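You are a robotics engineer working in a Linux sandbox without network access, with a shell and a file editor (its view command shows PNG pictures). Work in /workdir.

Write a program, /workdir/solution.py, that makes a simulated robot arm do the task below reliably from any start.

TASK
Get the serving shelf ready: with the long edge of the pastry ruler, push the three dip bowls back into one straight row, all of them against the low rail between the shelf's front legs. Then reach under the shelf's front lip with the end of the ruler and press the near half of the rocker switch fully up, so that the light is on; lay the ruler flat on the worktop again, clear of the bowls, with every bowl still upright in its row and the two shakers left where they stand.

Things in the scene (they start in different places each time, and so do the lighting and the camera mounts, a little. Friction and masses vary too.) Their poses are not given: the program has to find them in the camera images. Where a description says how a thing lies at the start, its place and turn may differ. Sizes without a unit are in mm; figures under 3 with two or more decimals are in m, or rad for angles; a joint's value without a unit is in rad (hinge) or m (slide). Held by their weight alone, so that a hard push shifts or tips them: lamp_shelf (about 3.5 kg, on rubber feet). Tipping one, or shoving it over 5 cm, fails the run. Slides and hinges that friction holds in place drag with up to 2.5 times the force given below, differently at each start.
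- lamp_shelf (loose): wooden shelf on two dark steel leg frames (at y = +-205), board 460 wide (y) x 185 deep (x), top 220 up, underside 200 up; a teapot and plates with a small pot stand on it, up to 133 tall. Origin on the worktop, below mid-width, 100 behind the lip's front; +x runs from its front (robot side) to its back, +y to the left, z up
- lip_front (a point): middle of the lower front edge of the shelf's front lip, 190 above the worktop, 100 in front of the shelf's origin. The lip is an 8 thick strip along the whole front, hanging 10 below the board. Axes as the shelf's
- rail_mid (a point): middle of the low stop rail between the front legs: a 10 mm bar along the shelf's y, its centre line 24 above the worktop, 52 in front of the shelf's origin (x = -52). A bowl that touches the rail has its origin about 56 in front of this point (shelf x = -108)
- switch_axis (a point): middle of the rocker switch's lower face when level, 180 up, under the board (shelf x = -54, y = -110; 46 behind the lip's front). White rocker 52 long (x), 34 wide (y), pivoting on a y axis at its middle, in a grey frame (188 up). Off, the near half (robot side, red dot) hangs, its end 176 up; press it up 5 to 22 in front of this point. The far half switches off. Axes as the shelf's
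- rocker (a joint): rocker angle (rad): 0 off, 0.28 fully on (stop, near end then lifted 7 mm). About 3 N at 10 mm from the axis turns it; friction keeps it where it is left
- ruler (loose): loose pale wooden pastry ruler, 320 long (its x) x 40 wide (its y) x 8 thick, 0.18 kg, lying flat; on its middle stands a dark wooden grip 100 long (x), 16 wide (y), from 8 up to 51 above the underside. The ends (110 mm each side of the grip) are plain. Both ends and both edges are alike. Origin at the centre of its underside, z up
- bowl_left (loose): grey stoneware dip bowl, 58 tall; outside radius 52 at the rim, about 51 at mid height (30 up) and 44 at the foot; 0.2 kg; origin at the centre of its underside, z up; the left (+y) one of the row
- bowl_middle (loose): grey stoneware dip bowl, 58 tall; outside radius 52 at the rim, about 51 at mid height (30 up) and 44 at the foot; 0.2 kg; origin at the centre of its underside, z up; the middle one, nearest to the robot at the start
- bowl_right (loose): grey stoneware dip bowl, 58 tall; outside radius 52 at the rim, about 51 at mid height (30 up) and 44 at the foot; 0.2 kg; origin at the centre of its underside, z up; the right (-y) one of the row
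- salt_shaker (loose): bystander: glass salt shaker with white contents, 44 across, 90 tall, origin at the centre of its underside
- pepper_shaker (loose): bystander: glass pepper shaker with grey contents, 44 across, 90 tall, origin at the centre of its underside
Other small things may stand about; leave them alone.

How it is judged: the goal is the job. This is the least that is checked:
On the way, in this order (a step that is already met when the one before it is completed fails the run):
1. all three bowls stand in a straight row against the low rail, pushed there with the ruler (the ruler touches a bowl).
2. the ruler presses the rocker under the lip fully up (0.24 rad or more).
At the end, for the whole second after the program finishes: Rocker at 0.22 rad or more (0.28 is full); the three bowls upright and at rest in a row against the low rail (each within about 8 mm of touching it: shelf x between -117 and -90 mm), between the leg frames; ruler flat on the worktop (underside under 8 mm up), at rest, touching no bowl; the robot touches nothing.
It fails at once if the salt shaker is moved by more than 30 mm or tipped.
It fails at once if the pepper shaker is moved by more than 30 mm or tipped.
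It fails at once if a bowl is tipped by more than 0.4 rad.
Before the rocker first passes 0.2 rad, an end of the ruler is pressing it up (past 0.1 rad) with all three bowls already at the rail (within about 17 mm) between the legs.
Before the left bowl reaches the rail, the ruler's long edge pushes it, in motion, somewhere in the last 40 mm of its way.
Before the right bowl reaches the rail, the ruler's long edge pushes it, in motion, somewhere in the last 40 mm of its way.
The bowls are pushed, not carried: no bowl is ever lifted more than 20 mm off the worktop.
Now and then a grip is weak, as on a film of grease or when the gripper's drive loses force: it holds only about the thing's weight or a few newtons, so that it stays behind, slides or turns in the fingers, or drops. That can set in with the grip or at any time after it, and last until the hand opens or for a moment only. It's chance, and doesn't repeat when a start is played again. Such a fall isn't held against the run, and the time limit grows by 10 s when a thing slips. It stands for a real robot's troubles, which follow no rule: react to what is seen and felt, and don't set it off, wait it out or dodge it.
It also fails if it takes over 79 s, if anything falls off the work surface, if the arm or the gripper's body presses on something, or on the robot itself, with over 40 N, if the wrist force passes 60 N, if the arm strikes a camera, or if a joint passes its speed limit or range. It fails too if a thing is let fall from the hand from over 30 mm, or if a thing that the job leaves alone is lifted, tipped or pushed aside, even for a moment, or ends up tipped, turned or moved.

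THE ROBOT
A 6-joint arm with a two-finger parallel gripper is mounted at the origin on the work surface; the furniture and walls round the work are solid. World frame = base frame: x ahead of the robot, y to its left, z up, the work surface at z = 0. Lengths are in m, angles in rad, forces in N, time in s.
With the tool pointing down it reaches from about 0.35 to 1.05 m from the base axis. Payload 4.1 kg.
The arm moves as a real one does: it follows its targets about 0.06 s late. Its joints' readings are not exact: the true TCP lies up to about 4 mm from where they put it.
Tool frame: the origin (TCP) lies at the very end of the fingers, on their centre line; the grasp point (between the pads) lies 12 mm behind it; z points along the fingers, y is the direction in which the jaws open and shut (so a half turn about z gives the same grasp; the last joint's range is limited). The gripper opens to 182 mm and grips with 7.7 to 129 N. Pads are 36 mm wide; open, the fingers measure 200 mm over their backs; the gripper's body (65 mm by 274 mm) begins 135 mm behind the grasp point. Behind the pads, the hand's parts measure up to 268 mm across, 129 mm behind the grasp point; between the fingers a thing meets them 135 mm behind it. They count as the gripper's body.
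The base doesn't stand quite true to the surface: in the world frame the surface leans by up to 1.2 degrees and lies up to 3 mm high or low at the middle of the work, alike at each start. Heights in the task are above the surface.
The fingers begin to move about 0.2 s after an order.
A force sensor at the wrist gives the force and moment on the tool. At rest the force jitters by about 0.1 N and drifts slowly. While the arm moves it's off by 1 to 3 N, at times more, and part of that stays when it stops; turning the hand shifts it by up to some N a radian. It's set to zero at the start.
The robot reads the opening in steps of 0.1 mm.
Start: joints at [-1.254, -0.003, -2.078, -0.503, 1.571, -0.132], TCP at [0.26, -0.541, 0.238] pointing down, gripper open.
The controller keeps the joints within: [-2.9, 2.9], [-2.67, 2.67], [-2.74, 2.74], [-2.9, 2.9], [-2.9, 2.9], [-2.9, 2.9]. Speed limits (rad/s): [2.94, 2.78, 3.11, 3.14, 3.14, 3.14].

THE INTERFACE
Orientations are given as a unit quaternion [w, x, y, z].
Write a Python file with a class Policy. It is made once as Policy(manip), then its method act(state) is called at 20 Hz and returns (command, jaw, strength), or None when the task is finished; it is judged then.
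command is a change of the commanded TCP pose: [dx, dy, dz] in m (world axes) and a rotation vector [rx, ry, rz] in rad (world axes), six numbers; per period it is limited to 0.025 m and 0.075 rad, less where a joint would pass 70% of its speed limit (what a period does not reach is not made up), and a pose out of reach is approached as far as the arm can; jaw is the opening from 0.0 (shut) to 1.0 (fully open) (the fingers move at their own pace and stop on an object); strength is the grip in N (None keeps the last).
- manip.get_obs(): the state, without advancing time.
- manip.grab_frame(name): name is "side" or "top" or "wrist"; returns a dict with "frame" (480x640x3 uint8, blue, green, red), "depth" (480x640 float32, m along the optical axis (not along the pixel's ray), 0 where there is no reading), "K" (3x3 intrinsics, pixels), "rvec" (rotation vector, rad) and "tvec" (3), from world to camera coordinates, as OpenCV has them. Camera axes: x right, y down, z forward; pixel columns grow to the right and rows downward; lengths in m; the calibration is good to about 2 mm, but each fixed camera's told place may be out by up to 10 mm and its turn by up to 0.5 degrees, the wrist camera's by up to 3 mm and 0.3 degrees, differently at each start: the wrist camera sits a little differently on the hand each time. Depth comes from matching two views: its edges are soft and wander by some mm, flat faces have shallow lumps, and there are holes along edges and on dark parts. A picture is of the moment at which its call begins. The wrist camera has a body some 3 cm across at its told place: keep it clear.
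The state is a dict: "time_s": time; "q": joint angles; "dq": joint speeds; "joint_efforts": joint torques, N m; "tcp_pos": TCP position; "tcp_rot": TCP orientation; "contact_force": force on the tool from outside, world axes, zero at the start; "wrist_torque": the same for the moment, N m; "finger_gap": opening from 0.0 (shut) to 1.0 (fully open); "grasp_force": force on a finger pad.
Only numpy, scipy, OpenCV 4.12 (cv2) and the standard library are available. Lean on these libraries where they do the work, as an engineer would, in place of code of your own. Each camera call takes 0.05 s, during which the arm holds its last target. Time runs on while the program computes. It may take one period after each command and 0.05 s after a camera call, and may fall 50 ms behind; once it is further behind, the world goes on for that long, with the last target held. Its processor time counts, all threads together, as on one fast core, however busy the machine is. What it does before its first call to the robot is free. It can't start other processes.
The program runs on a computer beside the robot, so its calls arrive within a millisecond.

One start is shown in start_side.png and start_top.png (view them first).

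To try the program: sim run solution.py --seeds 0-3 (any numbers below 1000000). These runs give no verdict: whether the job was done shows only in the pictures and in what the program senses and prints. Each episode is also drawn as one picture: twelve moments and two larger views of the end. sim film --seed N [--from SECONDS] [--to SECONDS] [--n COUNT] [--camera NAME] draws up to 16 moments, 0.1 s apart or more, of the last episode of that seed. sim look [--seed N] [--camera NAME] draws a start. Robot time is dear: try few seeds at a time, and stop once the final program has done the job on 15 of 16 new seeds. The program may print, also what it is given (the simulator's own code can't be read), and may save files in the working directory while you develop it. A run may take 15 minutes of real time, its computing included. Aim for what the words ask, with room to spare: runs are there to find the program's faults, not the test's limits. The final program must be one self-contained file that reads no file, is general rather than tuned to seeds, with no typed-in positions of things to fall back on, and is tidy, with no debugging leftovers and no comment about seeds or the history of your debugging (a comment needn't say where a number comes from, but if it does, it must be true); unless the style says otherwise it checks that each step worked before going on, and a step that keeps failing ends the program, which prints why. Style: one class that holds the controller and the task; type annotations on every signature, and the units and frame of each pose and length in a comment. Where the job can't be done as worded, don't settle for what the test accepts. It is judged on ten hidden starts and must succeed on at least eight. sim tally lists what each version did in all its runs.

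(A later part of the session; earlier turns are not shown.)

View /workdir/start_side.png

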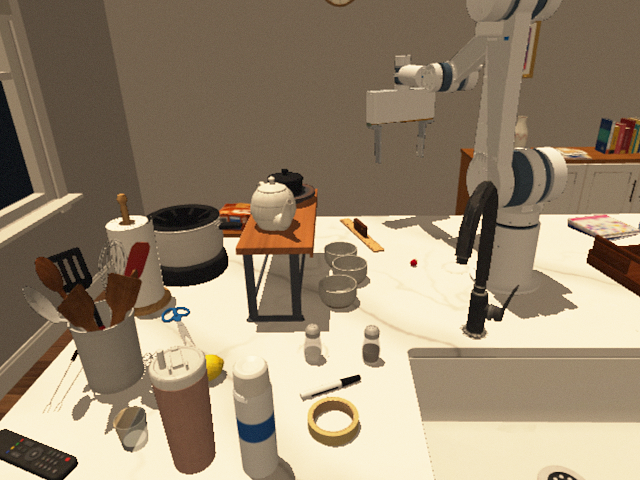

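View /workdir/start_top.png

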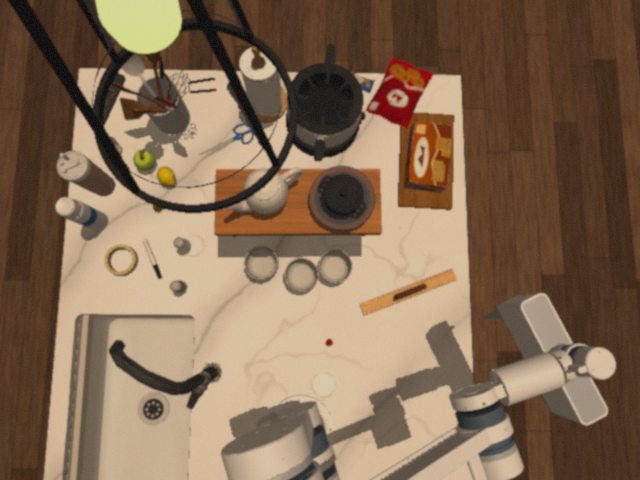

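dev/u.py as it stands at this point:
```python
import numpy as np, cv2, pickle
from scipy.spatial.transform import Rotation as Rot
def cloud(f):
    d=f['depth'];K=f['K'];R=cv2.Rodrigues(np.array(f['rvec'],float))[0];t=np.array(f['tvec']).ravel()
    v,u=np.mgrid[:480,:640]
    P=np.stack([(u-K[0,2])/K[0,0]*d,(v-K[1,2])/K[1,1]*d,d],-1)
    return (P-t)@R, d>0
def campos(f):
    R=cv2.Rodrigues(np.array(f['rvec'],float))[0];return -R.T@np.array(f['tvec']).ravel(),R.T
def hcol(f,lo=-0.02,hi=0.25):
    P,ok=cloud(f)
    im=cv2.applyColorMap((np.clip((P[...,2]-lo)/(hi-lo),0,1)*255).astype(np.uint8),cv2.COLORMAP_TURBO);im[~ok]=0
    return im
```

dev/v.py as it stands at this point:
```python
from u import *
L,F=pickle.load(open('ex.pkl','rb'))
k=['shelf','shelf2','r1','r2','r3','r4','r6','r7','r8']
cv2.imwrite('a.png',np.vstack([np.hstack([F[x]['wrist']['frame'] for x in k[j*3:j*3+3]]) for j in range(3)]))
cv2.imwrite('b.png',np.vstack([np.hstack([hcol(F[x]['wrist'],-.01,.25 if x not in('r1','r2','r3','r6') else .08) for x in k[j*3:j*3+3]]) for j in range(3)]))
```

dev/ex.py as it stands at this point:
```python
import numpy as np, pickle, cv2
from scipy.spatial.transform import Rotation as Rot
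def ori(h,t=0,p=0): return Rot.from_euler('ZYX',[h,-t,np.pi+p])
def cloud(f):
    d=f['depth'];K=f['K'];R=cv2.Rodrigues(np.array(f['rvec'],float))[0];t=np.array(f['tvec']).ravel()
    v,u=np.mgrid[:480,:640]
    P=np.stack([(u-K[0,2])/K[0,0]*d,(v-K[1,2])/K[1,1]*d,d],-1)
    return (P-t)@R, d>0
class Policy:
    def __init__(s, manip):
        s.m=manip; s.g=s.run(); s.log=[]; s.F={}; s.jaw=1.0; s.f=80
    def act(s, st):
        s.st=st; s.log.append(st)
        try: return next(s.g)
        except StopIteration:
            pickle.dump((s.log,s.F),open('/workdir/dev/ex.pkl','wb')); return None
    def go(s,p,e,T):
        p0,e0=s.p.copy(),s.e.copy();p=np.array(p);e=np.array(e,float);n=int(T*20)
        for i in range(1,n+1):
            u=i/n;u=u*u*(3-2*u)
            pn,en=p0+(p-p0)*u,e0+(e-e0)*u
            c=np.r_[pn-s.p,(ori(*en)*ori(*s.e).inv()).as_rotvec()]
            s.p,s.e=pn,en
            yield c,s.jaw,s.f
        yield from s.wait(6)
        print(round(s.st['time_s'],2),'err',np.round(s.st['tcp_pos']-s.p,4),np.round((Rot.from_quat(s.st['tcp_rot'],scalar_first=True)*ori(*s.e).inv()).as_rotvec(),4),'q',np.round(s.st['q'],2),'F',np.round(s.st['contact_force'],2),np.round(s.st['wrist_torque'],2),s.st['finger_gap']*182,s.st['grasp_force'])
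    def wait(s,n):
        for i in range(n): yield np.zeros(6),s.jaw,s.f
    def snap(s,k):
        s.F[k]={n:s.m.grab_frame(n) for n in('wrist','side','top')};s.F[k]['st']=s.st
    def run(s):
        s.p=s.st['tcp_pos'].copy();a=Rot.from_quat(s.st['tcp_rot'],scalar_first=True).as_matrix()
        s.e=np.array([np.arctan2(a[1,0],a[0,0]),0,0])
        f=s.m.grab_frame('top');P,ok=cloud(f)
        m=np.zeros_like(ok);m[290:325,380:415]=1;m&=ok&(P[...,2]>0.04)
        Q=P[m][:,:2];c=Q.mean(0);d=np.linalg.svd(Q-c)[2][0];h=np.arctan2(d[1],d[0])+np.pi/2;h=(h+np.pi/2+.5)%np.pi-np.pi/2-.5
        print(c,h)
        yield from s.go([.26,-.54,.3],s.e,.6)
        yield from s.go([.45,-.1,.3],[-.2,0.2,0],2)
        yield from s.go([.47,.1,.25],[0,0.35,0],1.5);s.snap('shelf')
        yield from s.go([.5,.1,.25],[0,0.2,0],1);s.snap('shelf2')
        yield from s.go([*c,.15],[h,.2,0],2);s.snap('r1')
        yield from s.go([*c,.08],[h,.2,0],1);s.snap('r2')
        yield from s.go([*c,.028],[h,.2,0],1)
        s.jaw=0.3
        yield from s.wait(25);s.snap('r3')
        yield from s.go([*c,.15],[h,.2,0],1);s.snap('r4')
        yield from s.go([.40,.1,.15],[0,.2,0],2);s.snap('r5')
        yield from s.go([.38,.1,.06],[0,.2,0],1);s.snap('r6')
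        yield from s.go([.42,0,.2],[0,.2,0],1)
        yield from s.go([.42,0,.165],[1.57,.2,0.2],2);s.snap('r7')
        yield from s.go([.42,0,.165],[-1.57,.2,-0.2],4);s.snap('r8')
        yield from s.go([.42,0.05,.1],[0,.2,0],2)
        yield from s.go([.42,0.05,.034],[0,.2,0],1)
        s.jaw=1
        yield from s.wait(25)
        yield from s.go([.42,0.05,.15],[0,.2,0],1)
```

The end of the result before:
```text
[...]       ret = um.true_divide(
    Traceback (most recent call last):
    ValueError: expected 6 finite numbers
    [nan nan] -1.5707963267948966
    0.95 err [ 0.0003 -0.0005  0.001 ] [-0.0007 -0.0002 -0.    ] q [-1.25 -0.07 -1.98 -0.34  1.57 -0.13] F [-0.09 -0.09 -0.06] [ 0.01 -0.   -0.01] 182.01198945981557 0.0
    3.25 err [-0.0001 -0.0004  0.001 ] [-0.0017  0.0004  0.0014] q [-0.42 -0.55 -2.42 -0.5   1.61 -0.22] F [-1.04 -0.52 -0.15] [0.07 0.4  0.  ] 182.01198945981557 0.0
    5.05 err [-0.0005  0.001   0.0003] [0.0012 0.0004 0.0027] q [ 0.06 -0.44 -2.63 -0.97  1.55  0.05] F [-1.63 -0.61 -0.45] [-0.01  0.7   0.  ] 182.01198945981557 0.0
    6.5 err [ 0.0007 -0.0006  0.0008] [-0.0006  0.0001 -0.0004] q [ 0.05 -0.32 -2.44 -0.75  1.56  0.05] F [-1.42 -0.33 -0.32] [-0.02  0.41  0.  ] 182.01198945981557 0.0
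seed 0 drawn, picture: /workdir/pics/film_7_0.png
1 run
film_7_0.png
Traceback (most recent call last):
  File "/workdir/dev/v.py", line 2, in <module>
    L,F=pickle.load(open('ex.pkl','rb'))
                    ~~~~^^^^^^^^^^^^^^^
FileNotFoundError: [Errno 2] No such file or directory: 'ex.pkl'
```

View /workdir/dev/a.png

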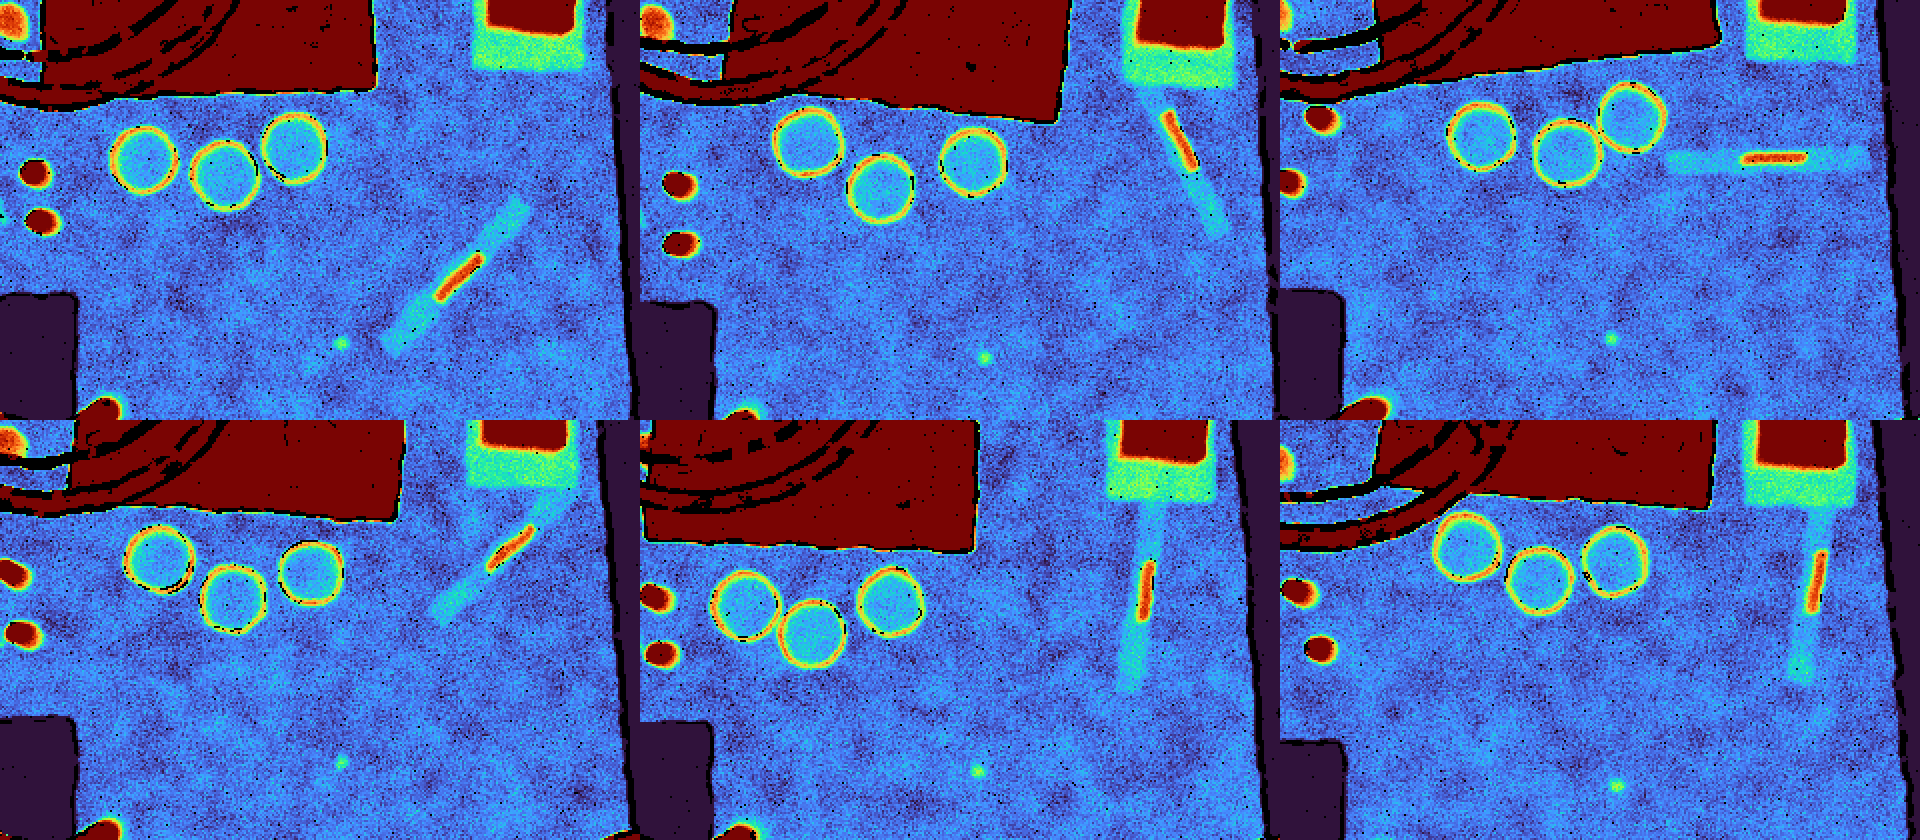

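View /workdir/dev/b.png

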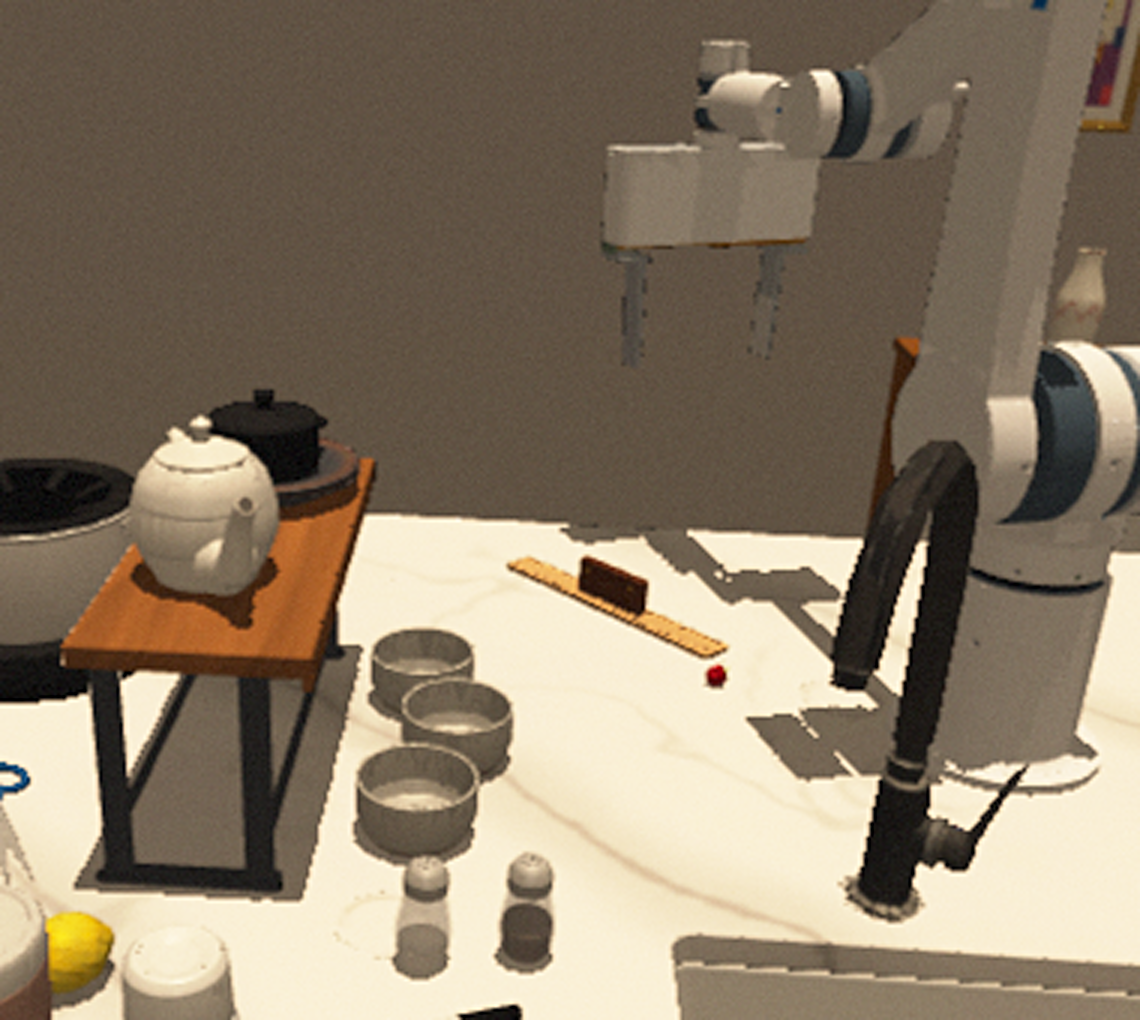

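```bash
cd /workdir/dev; python3 -c "
from u import *
for i in range(6): print(i,pickle.load(open(f'f0_{i}.pkl','rb'))['side']['rvec'])
"
```

View /workdir/pics/film_7_0.png

```text
0 [ 0.11242074 -2.60173484  1.7108613 ]
1 [ 0.05077006 -2.57756954  1.72252013]
2 [ 0.03201311 -2.60310899  1.70786569]
3 [ 0.03424461 -2.58249619  1.69605206]
4 [ 0.01135625 -2.59877885  1.69845795]
5 [ 0.11801251 -2.59394188  1.72430062]
```

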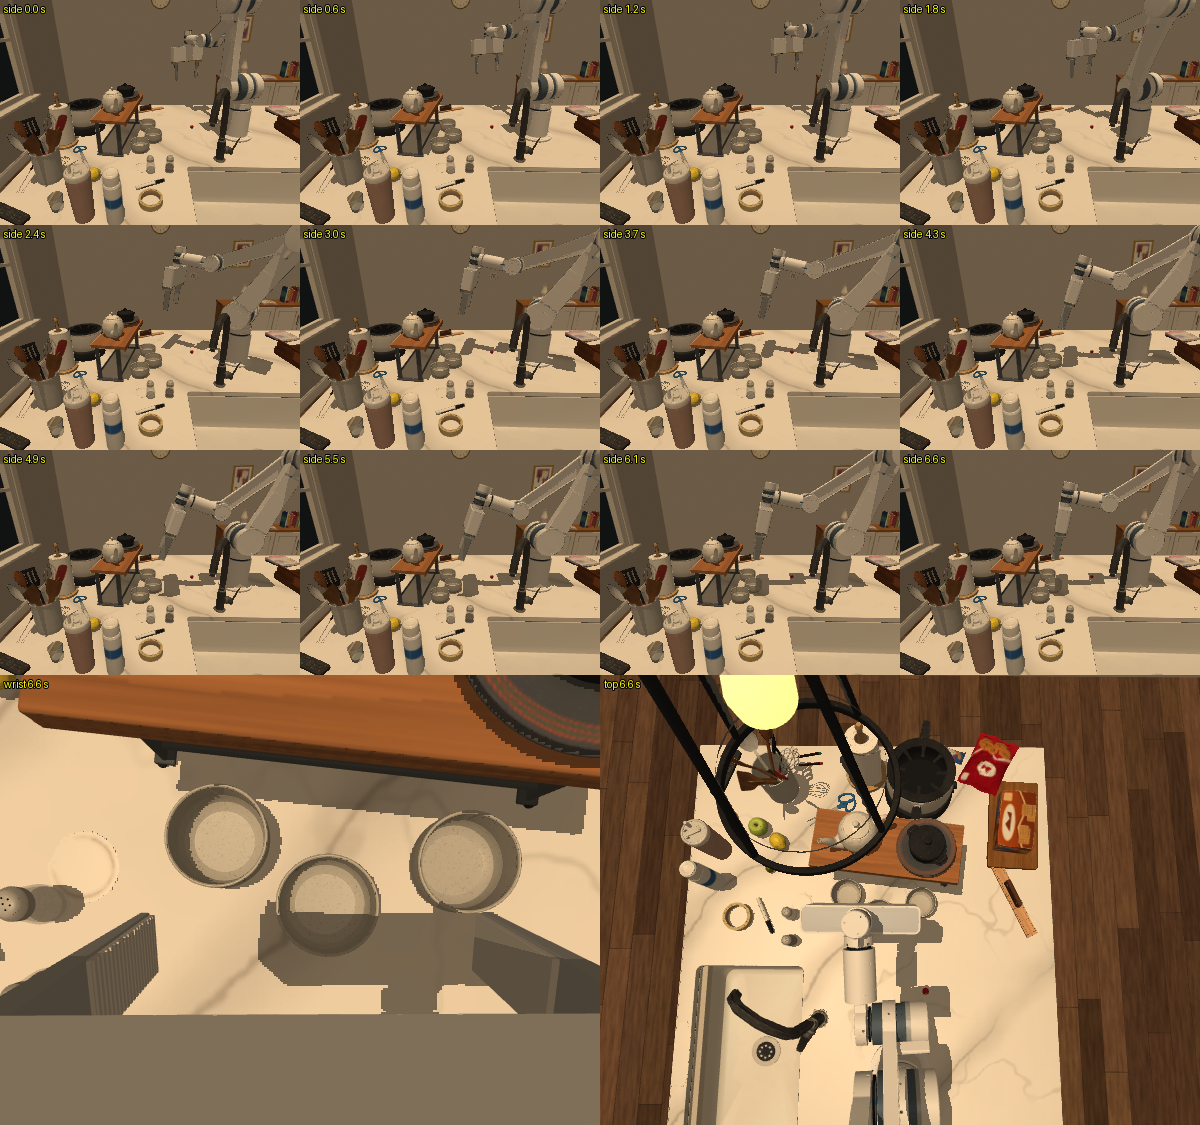

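```bash
cd /workdir; sed -i 's/\[.40,.1,.15\]/[.44,.1,.15]/; s/\[.38,.1,.06\]/[.42,.1,.06]/; s/\[.42,0,.2\],\[0,.2,0\]/[.44,0,.2],[0,.2,0]/; s/\[.42,0,.165\],\[1.57,.2,0.2\]/[.44,0,.165],[1.57,.2,-0.15]/; s/\[.42,0,.165\],\[-1.57,.2,-0.2\]/[.44,0,.165],[-1.57,.2,0.15]/; s/\[.47,.1,.25\],\[0,0.35,0\]/[.5,.1,.36],[0,0.3,0]/' dev/ex.py; sim run dev/ex.py --seeds 3; cd dev; python3 v.py
```

```text
seed 3: ran (34.35 s, 0.1 s of it while the program computed)
  peaks (forces smoothed over 0.04 s; joint_speed as a share of its limit): {'wrist_N': 59.76, 'joint_speed': 0.47}
  printed:
    [ 0.35982649 -0.27325253] 0.8009935798121273
    0.95 err [ 0.0003 -0.0006  0.0011] [-0.0008 -0.0003 -0.0001] q [-1.25 -0.07 -1.98 -0.34  1.57 -0.13] F [ 0.02 -0.18 -0.42] [0.01 0.   0.  ] 182.01198945981557 0.0
    3.25 err [-0.0001 -0.0005  0.0011] [-0.0018  0.0003  0.0014] q [-0.42 -0.55 -2.42 -0.5   1.61 -0.22] F [-0.09 -0.08 -0.33] [ 0.07  0.38 -0.02] 182.01198945981557 0.0
    5.05 err [-0.0004  0.0007 -0.    ] [0.0007 0.0011 0.002 ] q [ 0.05 -0.5  -2.33 -0.56  1.56  0.05] F [-0.35 -0.11 -0.54] [ 0.01  0.55 -0.  ] 182.01198945981557 0.0
    6.5 err [-0.0002 -0.0007 -0.0008] [-0.0005  0.0027 -0.001 ] q [ 0.05 -0.32 -2.44 -0.75  1.56  0.05] F [-0.25  0.11 -0.04] [ 0.    0.37 -0.  ] 182.01198945981557 0.0
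    8.95 err [ 0.0004 -0.0004  0.0015] [-0.0005 -0.0044 -0.0019] q [-0.97 -0.23 -2.52 -0.68  1.77 -1.77] F [-0.69 -0.03 -0.1 ] [-0.27  0.27 -0.01] 182.01198945981557 0.0
    10.4 err [-0.0002 -0.0009 -0.0002] [ 0.0024  0.0008 -0.0017] q [-0.97 -0.01 -2.6  -0.97  1.77 -1.77] F [-0.56 -0.25 -0.39] [-0.27  0.27 -0.  ] 182.01198945981557 0.0
    11.85 err [-0.0003  0.0001 -0.0002] [0.001  0.0018 0.0007] q [-0.96  0.19 -2.63 -1.21  1.77 -1.77] F [-0.6  -0.29 -0.3 ] [-0.27  0.25  0.  ] 182.01198945981557 0.0
    14.55 err [-0.0003  0.0001  0.0011] [-0.0024 -0.0005  0.0006] q [-0.96 -0.24 -2.52 -0.68  1.77 -1.77] F [-0.67 -0.24 -2.33] [-0.38  0.36  0.  ] 99.46455862977602 79.936988933365
    17.0 err [ 0.0023 -0.0007  0.0028] [0.0043 0.0063 0.0012] q [ 0.05 -0.24 -2.68 -1.07  1.57  0.05] F [-0.4   0.08 -2.12] [-0.01  0.48 -0.  ] 99.46455862977602 79.93608455224717
    18.45 err [0.0243 0.0031 0.0097] [-0.0021  0.0191 -0.0018] q [ 0.06  0.16 -2.74 -1.51  1.56  0.06] F [-0.3   0.34 -2.21] [ 0.    0.47 -0.01] 99.46455862977602 79.93357411463194
    19.9 err [0.0202 0.0051 0.0087] [-0.0037  0.0215  0.0018] q [-0.18 -0.39 -2.58 -0.79  1.6  -0.18] F [-0.42  0.24 -1.78] [ 0.    0.43 -0.01] 99.46455862977602 79.9343784223845
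    22.2 err [0.0216 0.0036 0.0093] [-0.0216 -0.001  -0.0036] q [-0.31 -0.31 -2.59 -0.8   1.79 -1.86] F [-0.58 -0.23 -2.38] [-0.45  0.36  0.01] 99.46455862977602 79.93563149088232
    26.65 err [0.0217 0.0037 0.0093] [0.0225 0.0022 0.0025] q [-0.05 -0.25 -2.6  -0.94  1.4   1.49] F [-0.09 -0.36 -2.33] [ 0.44  0.36 -0.  ] 99.46455862977602 79.93553363805972
    29.1 err [0.022  0.0049 0.0094] [-0.0037  0.0223  0.003 ] q [-0.06 -0.08 -2.74 -1.27  1.58 -0.06] F [-0.03 -0.05 -2.15] [ 0.01  0.45 -0.01] 99.46455862977602 79.93482121614306
    30.4 err [0.0332 0.0031 0.0115] [-0.0014  0.0301 -0.0044] q [-0.06  0.28 -2.74 -1.62  1.58 -0.06] F [-0.43 -0.32 -1.86] [-0.01  0.42  0.  ] 99.46455862977602 79.9349732609437
    32.95 err [0.0275 0.0053 0.0091] [-0.0028  0.0336 -0.0005] q [-0.06 -0.27 -2.66 -0.98  1.58 -0.06] F [-0.21 -0.74  0.14] [0.01 0.29 0.  ] 182.01198945981557 0.0
seed 3 drawn, picture: /workdir/pics/film_8_3.png
1 run
```

View /workdir/dev/a.png

View /workdir/dev/b.png

View /workdir/pics/film_8_3.png

```bash
cd /workdir/dev; cat > k.py <<'E'
from u import *
from scipy.optimize import least_squares
L,F=pickle.load(open('ex.pkl','rb'))
for s in L:
    if np.linalg.norm(s['contact_force'])>4 or 11.8<s['time_s']<13 or 30.3<s['time_s']<31.5: print(round(s['time_s'],2),np.round(s['contact_force'],1),np.round(s['wrist_torque'],2),np.round(s['tcp_pos'],4),round(s['finger_gap']*182,1),round(s['grasp_force'],1),np.round(s['q'],2))
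Q=np.array([s['q'] for s in L]);P=np.array([s['tcp_pos'] for s in L]);R=Rot.from_quat([s['tcp_rot'] for s in L],scalar_first=True).as_matrix()
def feat(q,z):
    c,s=np.cos(q[0]),np.sin(q[0]);r=np.array([c,s,0]);t=np.array([-s,c,0]);u=np.array([0,0,1.])
    v=lambda a:r*np.sin(a)+u*np.cos(a)
    a1=q[1];a2=q[1]-q[2];a3=a2+q[3]
    return np.stack([u,t,v(a1),v(a2),v(a3),z],1)
A=np.concatenate([feat(q,r[:,2]) for q,r in zip(Q,R)]);x=np.linalg.lstsq(A,P.ravel(),rcond=None)[0];print(x,np.abs(A@x-P.ravel()).max())
E
python3 k.py
```

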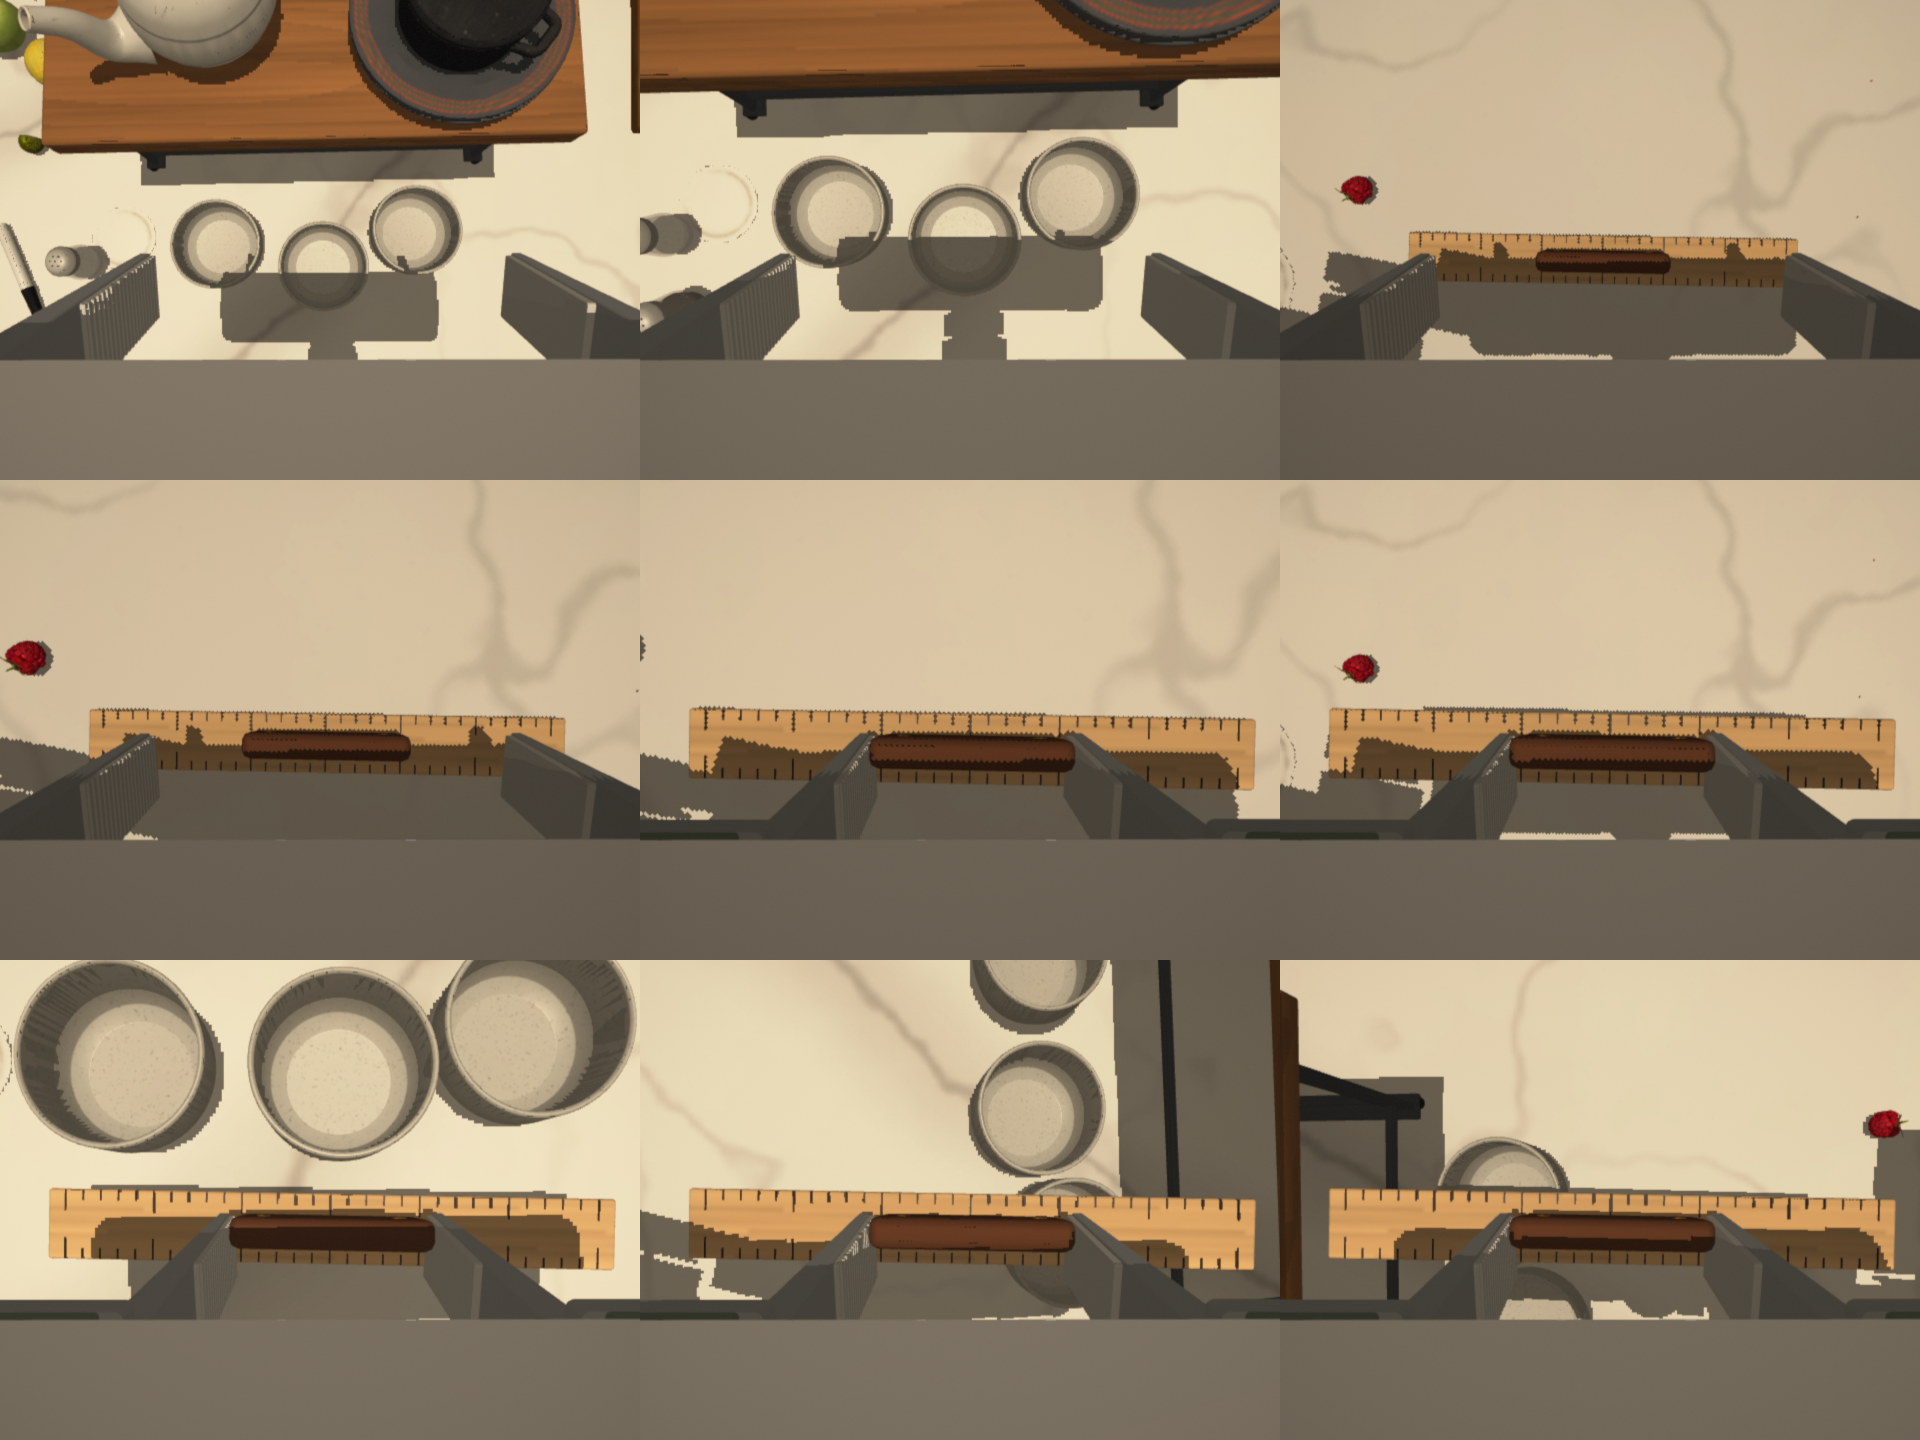

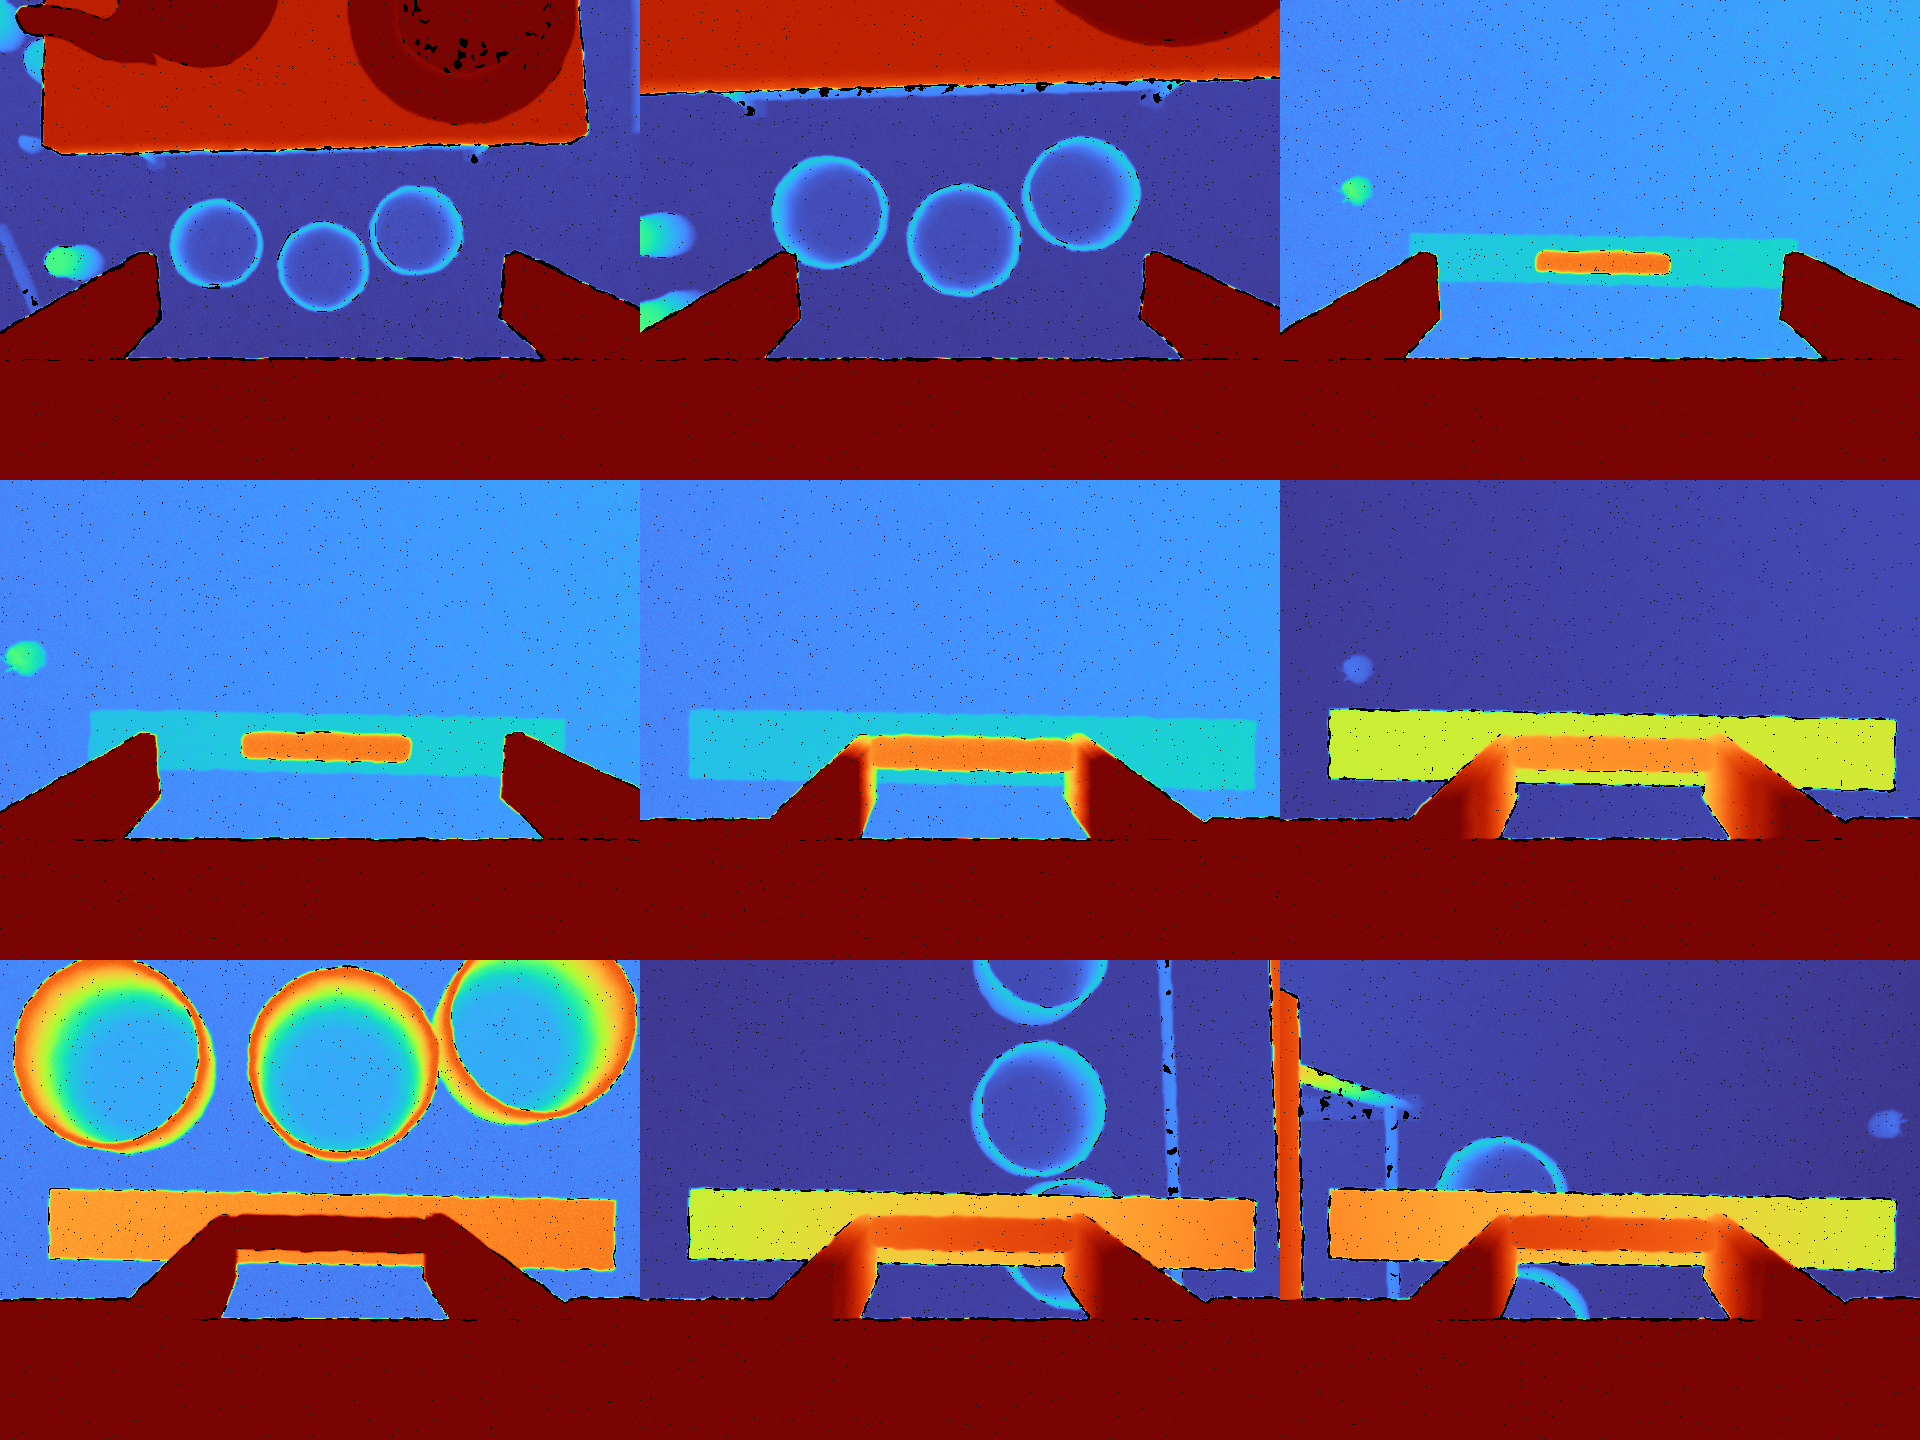

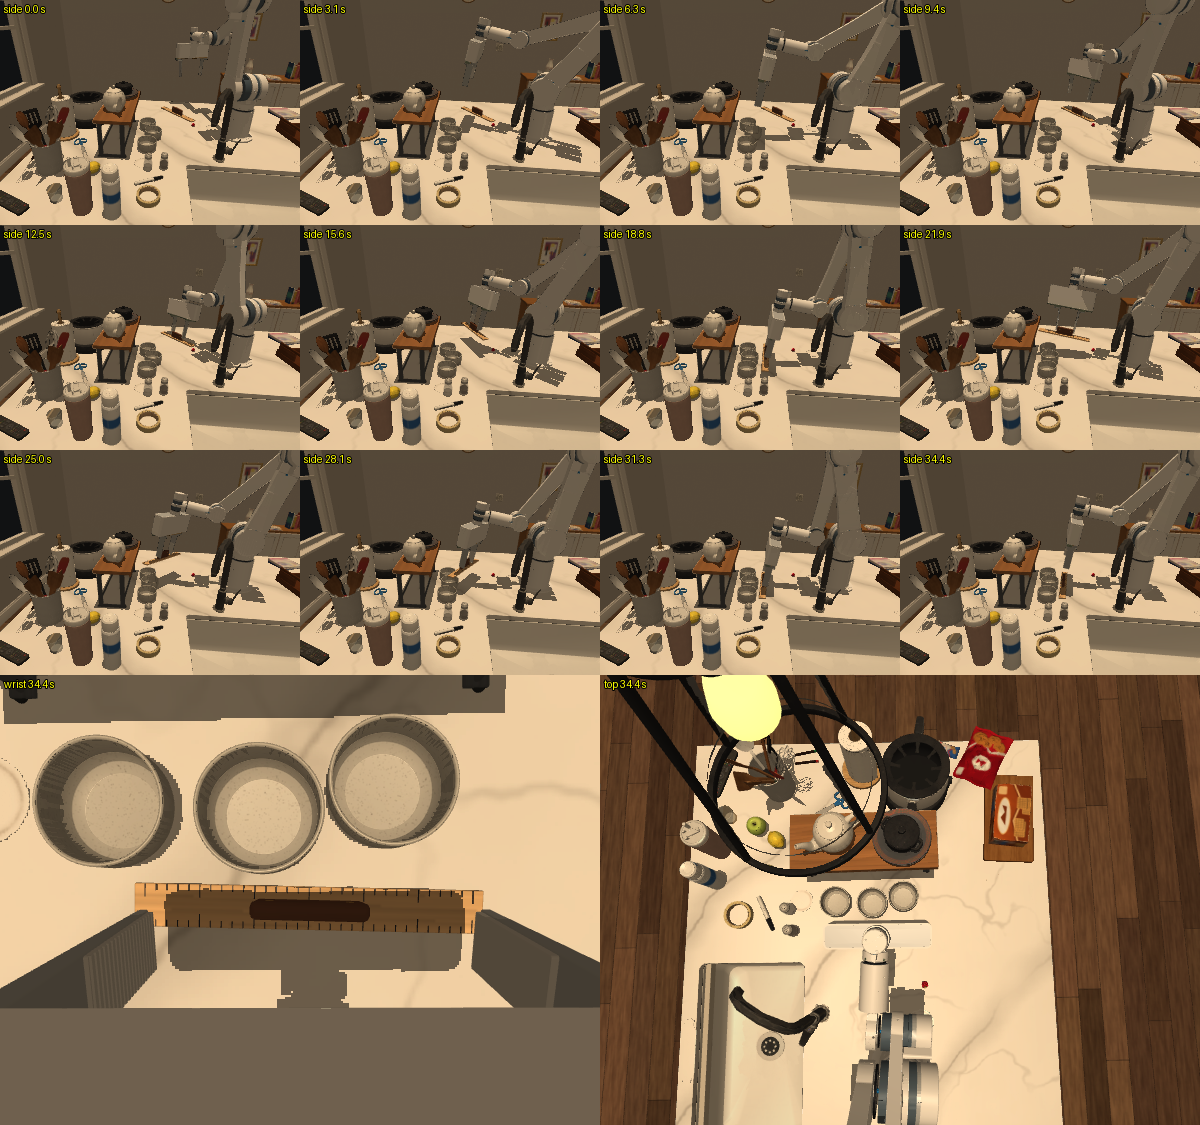

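```text
11.85 [-0.6 -0.3 -0.3] [-0.27  0.25  0.  ] [ 0.3595 -0.2732  0.0278] 182.0 0.0 [-0.96  0.19 -2.63 -1.21  1.77 -1.77]
11.9 [-0.7 -0.4 -0.3] [-0.27  0.26 -0.01] [ 0.3595 -0.2731  0.0278] 182.0 0.0 [-0.96  0.19 -2.63 -1.21  1.77 -1.77]
11.95 [-0.5 -0.3 -0.4] [-0.28  0.26  0.02] [ 0.3595 -0.2732  0.0278] 182.0 0.0 [-0.96  0.19 -2.63 -1.21  1.77 -1.77]
12.0 [-0.4 -0.2 -0.1] [-0.27  0.26  0.  ] [ 0.3595 -0.2732  0.0278] 182.0 0.0 [-0.96  0.19 -2.63 -1.21  1.77 -1.77]
12.05 [-0.6 -0.3 -0.4] [-0.28  0.25 -0.01] [ 0.3595 -0.2732  0.0278] 182.0 0.0 [-0.96  0.19 -2.63 -1.21  1.77 -1.77]
12.1 [-0.7 -0.4 -0.1] [-0.29  0.25 -0.01] [ 0.3595 -0.2732  0.0279] 176.6 0.0 [-0.96  0.19 -2.63 -1.21  1.77 -1.77]
12.15 [-0.6 -0.3 -0.2] [-0.29  0.26 -0.01] [ 0.3595 -0.2732  0.0279] 166.5 0.0 [-0.96  0.19 -2.63 -1.21  1.77 -1.77]
12.2 [-0.8 -0.3 -0.4] [-0.29  0.25 -0.01] [ 0.3595 -0.2732  0.0279] 154.9 0.0 [-0.96  0.19 -2.63 -1.21  1.77 -1.77]
12.25 [-0.3 -0.4 -0.4] [-0.3   0.24 -0.01] [ 0.3595 -0.2732  0.0278] 142.8 0.0 [-0.96  0.19 -2.63 -1.21  1.77 -1.77]
12.3 [-0.9 -0.1 -0.4] [-0.27  0.28  0.  ] [ 0.3595 -0.2732  0.0279] 130.3 0.0 [-0.96  0.19 -2.63 -1.21  1.77 -1.77]
12.35 [-0.4 -0.1 -0.3] [-0.27  0.25 -0.01] [ 0.3596 -0.2733  0.0281] 117.9 0.0 [-0.96  0.19 -2.63 -1.21  1.77 -1.77]
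12.4 [-0.4 -0.3  0.1] [-0.29  0.26 -0.01] [ 0.3597 -0.2734  0.0283] 105.5 0.0 [-0.96  0.19 -2.63 -1.21  1.77 -1.77]
12.45 [-1.  -0.7 -1.9] [-0.44  0.41 -0.  ] [ 0.3597 -0.2735  0.0285] 99.5 80.0 [-0.96  0.19 -2.63 -1.21  1.77 -1.77]
12.5 [-0.6 -0.1 -2.1] [-0.35  0.35  0.  ] [ 0.3598 -0.2735  0.0285] 99.5 79.9 [-0.96  0.19 -2.63 -1.21  1.77 -1.77]
12.55 [-0.8 -0.2 -2.2] [-0.35  0.37  0.01] [ 0.3598 -0.2736  0.0286] 99.5 79.9 [-0.96  0.19 -2.63 -1.21  1.77 -1.77]
12.6 [-0.7 -0.  -2.1] [-0.35  0.36  0.  ] [ 0.3598 -0.2736  0.0286] 99.5 79.9 [-0.96  0.19 -2.63 -1.21  1.77 -1.77]
12.65 [-0.6 -0.1 -2.4] [-0.36  0.35 -0.  ] [ 0.3598 -0.2735  0.0286] 99.5 79.9 [-0.96  0.19 -2.63 -1.21  1.77 -1.77]
12.7 [-0.8 -0.2 -2.3] [-0.36  0.36 -0.01] [ 0.3598 -0.2736  0.0286] 99.5 79.9 [-0.96  0.19 -2.63 -1.21  1.77 -1.77]
12.75 [-0.6 -0.4 -2.2] [-0.35  0.35 -0.  ] [ 0.3598 -0.2736  0.0286] 99.5 79.9 [-0.96  0.19 -2.63 -1.21  1.77 -1.77]
12.8 [-0.5 -0.1 -2.4] [-0.36  0.36 -0.  ] [ 0.3598 -0.2736  0.0286] 99.5 79.9 [-0.96  0.19 -2.63 -1.21  1.77 -1.77]
12.85 [-0.5 -0.3 -2.4] [-0.36  0.34 -0.  ] [ 0.3598 -0.2736  0.0286] 99.5 79.9 [-0.96  0.19 -2.63 -1.21  1.77 -1.77]
12.9 [-0.5 -0.  -2.4] [-0.36  0.34  0.02] [ 0.3598 -0.2736  0.0287] 99.5 79.9 [-0.96  0.19 -2.63 -1.21  1.77 -1.77]
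12.95 [-0.5 -0.1 -2.5] [-0.36  0.34 -0.01] [ 0.3598 -0.2736  0.0286] 99.5 79.9 [-0.96  0.19 -2.63 -1.21  1.77 -1.77]
13.55 [-1.9 -0.3 -5. ] [-0.31  0.41  0.02] [ 0.3565 -0.2688  0.0421] 99.5 79.9 [-0.96  0.12 -2.63 -1.13  1.77 -1.77]
13.6 [-1.1 -0.4 -5.5] [-0.33  0.41  0.01] [ 0.3559 -0.2679  0.0487] 99.5 79.9 [-0.96  0.09 -2.63 -1.1   1.77 -1.77]
15.6 [ 0.1 -0.2 -4.5] [-0.29  0.46 -0.01] [ 0.3931 -0.1333  0.1529] 99.5 79.9 [-0.67 -0.41 -2.69 -0.79  1.76 -1.15]
15.8 [-0.1  0.  -5. ] [-0.21  0.56  0.01] [ 0.405  -0.0774  0.153 ] 99.5 79.9 [-0.51 -0.43 -2.73 -0.86  1.73 -0.87]
15.85 [-2.1 -0.2 -4.9] [-0.16  0.61  0.01] [ 0.4086 -0.0634  0.1541] 99.5 79.9 [-0.47 -0.43 -2.74 -0.88  1.72 -0.79]
16.1 [-1.3  0.7 -4.1] [-0.08  0.39 -0.02] [0.4246 0.0037 0.1561] 99.5 79.9 [-0.25 -0.38 -2.74 -0.96  1.67 -0.44]
18.0 [-6.9 -0.3  9.4] [-0.1   1.4  -0.04] [0.4461 0.1026 0.0816] 99.5 79.9 [ 0.06  0.1  -2.73 -1.45  1.56  0.06]
18.05 [-16.5   0.1  52.6] [-0.33  0.75 -0.12] [0.4485 0.1029 0.0798] 99.5 80.0 [ 0.06  0.13 -2.73 -1.48  1.56  0.06]
18.1 [-18.8   0.2  65.5] [-0.42  0.34 -0.14] [0.4504 0.1032 0.0786] 99.5 80.0 [ 0.06  0.14 -2.73 -1.5   1.56  0.06]
18.15 [-4.6 -2.8 -8.6] [-0.18  1.44 -0.05] [0.4488 0.1033 0.0749] 99.5 79.9 [ 0.06  0.15 -2.73 -1.51  1.56  0.06]
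18.2 [-2.9 -0.3 -6.6] [0.08 1.04 0.01] [0.4474 0.1033 0.072 ] 99.5 79.9 [ 0.06  0.16 -2.73 -1.51  1.56  0.06]
18.25 [-1.  -0.3 -4.1] [-0.02  0.68 -0.  ] [0.447  0.1033 0.0712] 99.5 79.9 [ 0.06  0.16 -2.73 -1.51  1.56  0.06]
18.75 [-0.8  1.6 -4.5] [0.22 0.51 0.01] [0.4423 0.1034 0.0717] 99.5 79.9 [ 0.07  0.14 -2.74 -1.49  1.56  0.06]
18.8 [-0.5  1.6 -3.8] [0.2  0.51 0.05] [0.4407 0.102  0.074 ] 99.5 79.9 [ 0.06  0.12 -2.74 -1.46  1.56  0.06]
27.55 [-0.4  0.1 -4.2] [0.32 0.42 0.  ] [0.4599 0.0202 0.1606] 99.5 79.9 [-0.05 -0.22 -2.64 -1.03  1.46  1.06]
27.9 [ 0.7  1.5 -3.7] [ 0.2   0.43 -0.01] [0.4548 0.0326 0.1436] 99.5 79.9 [-0.06 -0.18 -2.68 -1.11  1.5   0.66]
30.35 [-0.5 -0.3 -2.2] [-0.01  0.44 -0.01] [0.453  0.0531 0.0452] 99.5 79.9 [-0.06  0.28 -2.74 -1.62  1.58 -0.06]
30.4 [-0.4 -0.3 -1.9] [-0.01  0.42  0.  ] [0.4532 0.0531 0.0455] 99.5 79.9 [-0.06  0.28 -2.74 -1.62  1.58 -0.06]
30.45 [ 0.1 -0.5 -2.2] [ 0.02  0.43 -0.01] [0.4533 0.0531 0.0458] 99.5 79.9 [-0.06  0.28 -2.74 -1.62  1.58 -0.06]
30.5 [-0.5 -0.3 -2.8] [-0.03  0.43 -0.01] [0.4535 0.0534 0.0461] 99.5 79.9 [-0.06  0.28 -2.74 -1.62  1.58 -0.06]
30.55 [-0.1 -0.5 -2.5] [ 0.01  0.43 -0.01] [0.4536 0.0539 0.0464] 99.5 79.9 [-0.06  0.28 -2.74 -1.62  1.58 -0.06]
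30.6 [-0.5 -0.3 -1.9] [ 0.02  0.43 -0.01] [0.4537 0.0544 0.0466] 99.5 79.9 [-0.06  0.28 -2.74 -1.62  1.58 -0.06]
30.65 [-0.4 -0.4 -0.1] [-0.01  0.34  0.01] [0.4537 0.0547 0.0468] 104.9 0.0 [-0.06  0.28 -2.74 -1.62  1.58 -0.06]
30.7 [-0.3  0.2  0. ] [ 0.01  0.32 -0.  ] [0.4538 0.0549 0.0469] 114.9 0.0 [-0.06  0.28 -2.74 -1.62  1.58 -0.06]
30.75 [-0.1 -0.1 -0.1] [0.02 0.32 0.  ] [0.4538 0.0552 0.047 ] 126.6 0.0 [-0.06  0.28 -2.74 -1.62  1.58 -0.06]
30.8 [-0.3  0.2 -0.1] [0.01 0.33 0.01] [0.4538 0.0553 0.047 ] 138.7 0.0 [-0.06  0.28 -2.74 -1.62  1.58 -0.06]
30.85 [-0.3 -0.1 -0.2] [ 0.01  0.32 -0.  ] [0.4537 0.0554 0.047 ] 151.1 0.0 [-0.06  0.28 -2.74 -1.62  1.58 -0.06]
30.9 [-0.4  0.1 -0. ] [ 0.01  0.34 -0.  ] [0.4538 0.0554 0.047 ] 163.6 0.0 [-0.06  0.28 -2.74 -1.62  1.58 -0.06]
30.95 [-0.2  0.2 -0.1] [0.   0.33 0.  ] [0.4538 0.0554 0.047 ] 174.8 0.0 [-0.06  0.28 -2.74 -1.62  1.58 -0.06]
31.0 [-0.2 -0.  -0.2] [ 0.01  0.33 -0.  ] [0.4537 0.0554 0.047 ] 179.5 0.0 [-0.06  0.28 -2.74 -1.62  1.58 -0.06]
31.05 [-0.2 -0.  -0.1] [0.01 0.33 0.01] [0.4538 0.0554 0.047 ] 181.1 0.0 [-0.06  0.28 -2.74 -1.62  1.58 -0.06]
31.1 [-0.5 -0.1 -0.2] [-0.    0.34 -0.01] [0.4538 0.0554 0.047 ] 181.7 0.0 [-0.06  0.28 -2.74 -1.62  1.58 -0.06]
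31.15 [-0.2  0.  -0.1] [ 0.01  0.33 -0.01] [0.4537 0.0554 0.047 ] 181.9 0.0 [-0.06  0.28 -2.74 -1.62  1.58 -0.06]
31.2 [-0.2  0.1 -0. ] [ 0.01  0.33 -0.  ] [0.4537 0.0555 0.047 ] 182.0 0.0 [-0.06  0.28 -2.74 -1.62  1.58 -0.06]
31.25 [-0.5  0.1 -0.2] [ 0.    0.33 -0.01] [0.4537 0.0554 0.047 ] 182.0 0.0 [-0.06  0.28 -2.74 -1.62  1.58 -0.06]
31.3 [-0.3 -0.  -0. ] [0.02 0.33 0.  ] [0.4537 0.0555 0.047 ] 182.0 0.0 [-0.06  0.28 -2.74 -1.62  1.58 -0.06]
31.35 [-0.5 -0.1 -0.3] [ 0.01  0.33 -0.01] [0.4537 0.0554 0.047 ] 182.0 0.0 [-0.06  0.28 -2.74 -1.62  1.58 -0.06]
31.4 [-0.5  0.6  0. ] [0.04 0.33 0.  ] [0.4537 0.0554 0.047 ] 182.0 0.0 [-0.06  0.28 -2.74 -1.62  1.58 -0.06]
31.45 [-0.  -0.3 -0.1] [-0.02  0.32 -0.  ] [0.4537 0.0549 0.047 ] 182.0 0.0 [-0.06  0.28 -2.74 -1.62  1.58 -0.06]
[0.31158 0.0787  0.44826 0.42654 0.22274 0.31554] 8.881784197001252e-16
```

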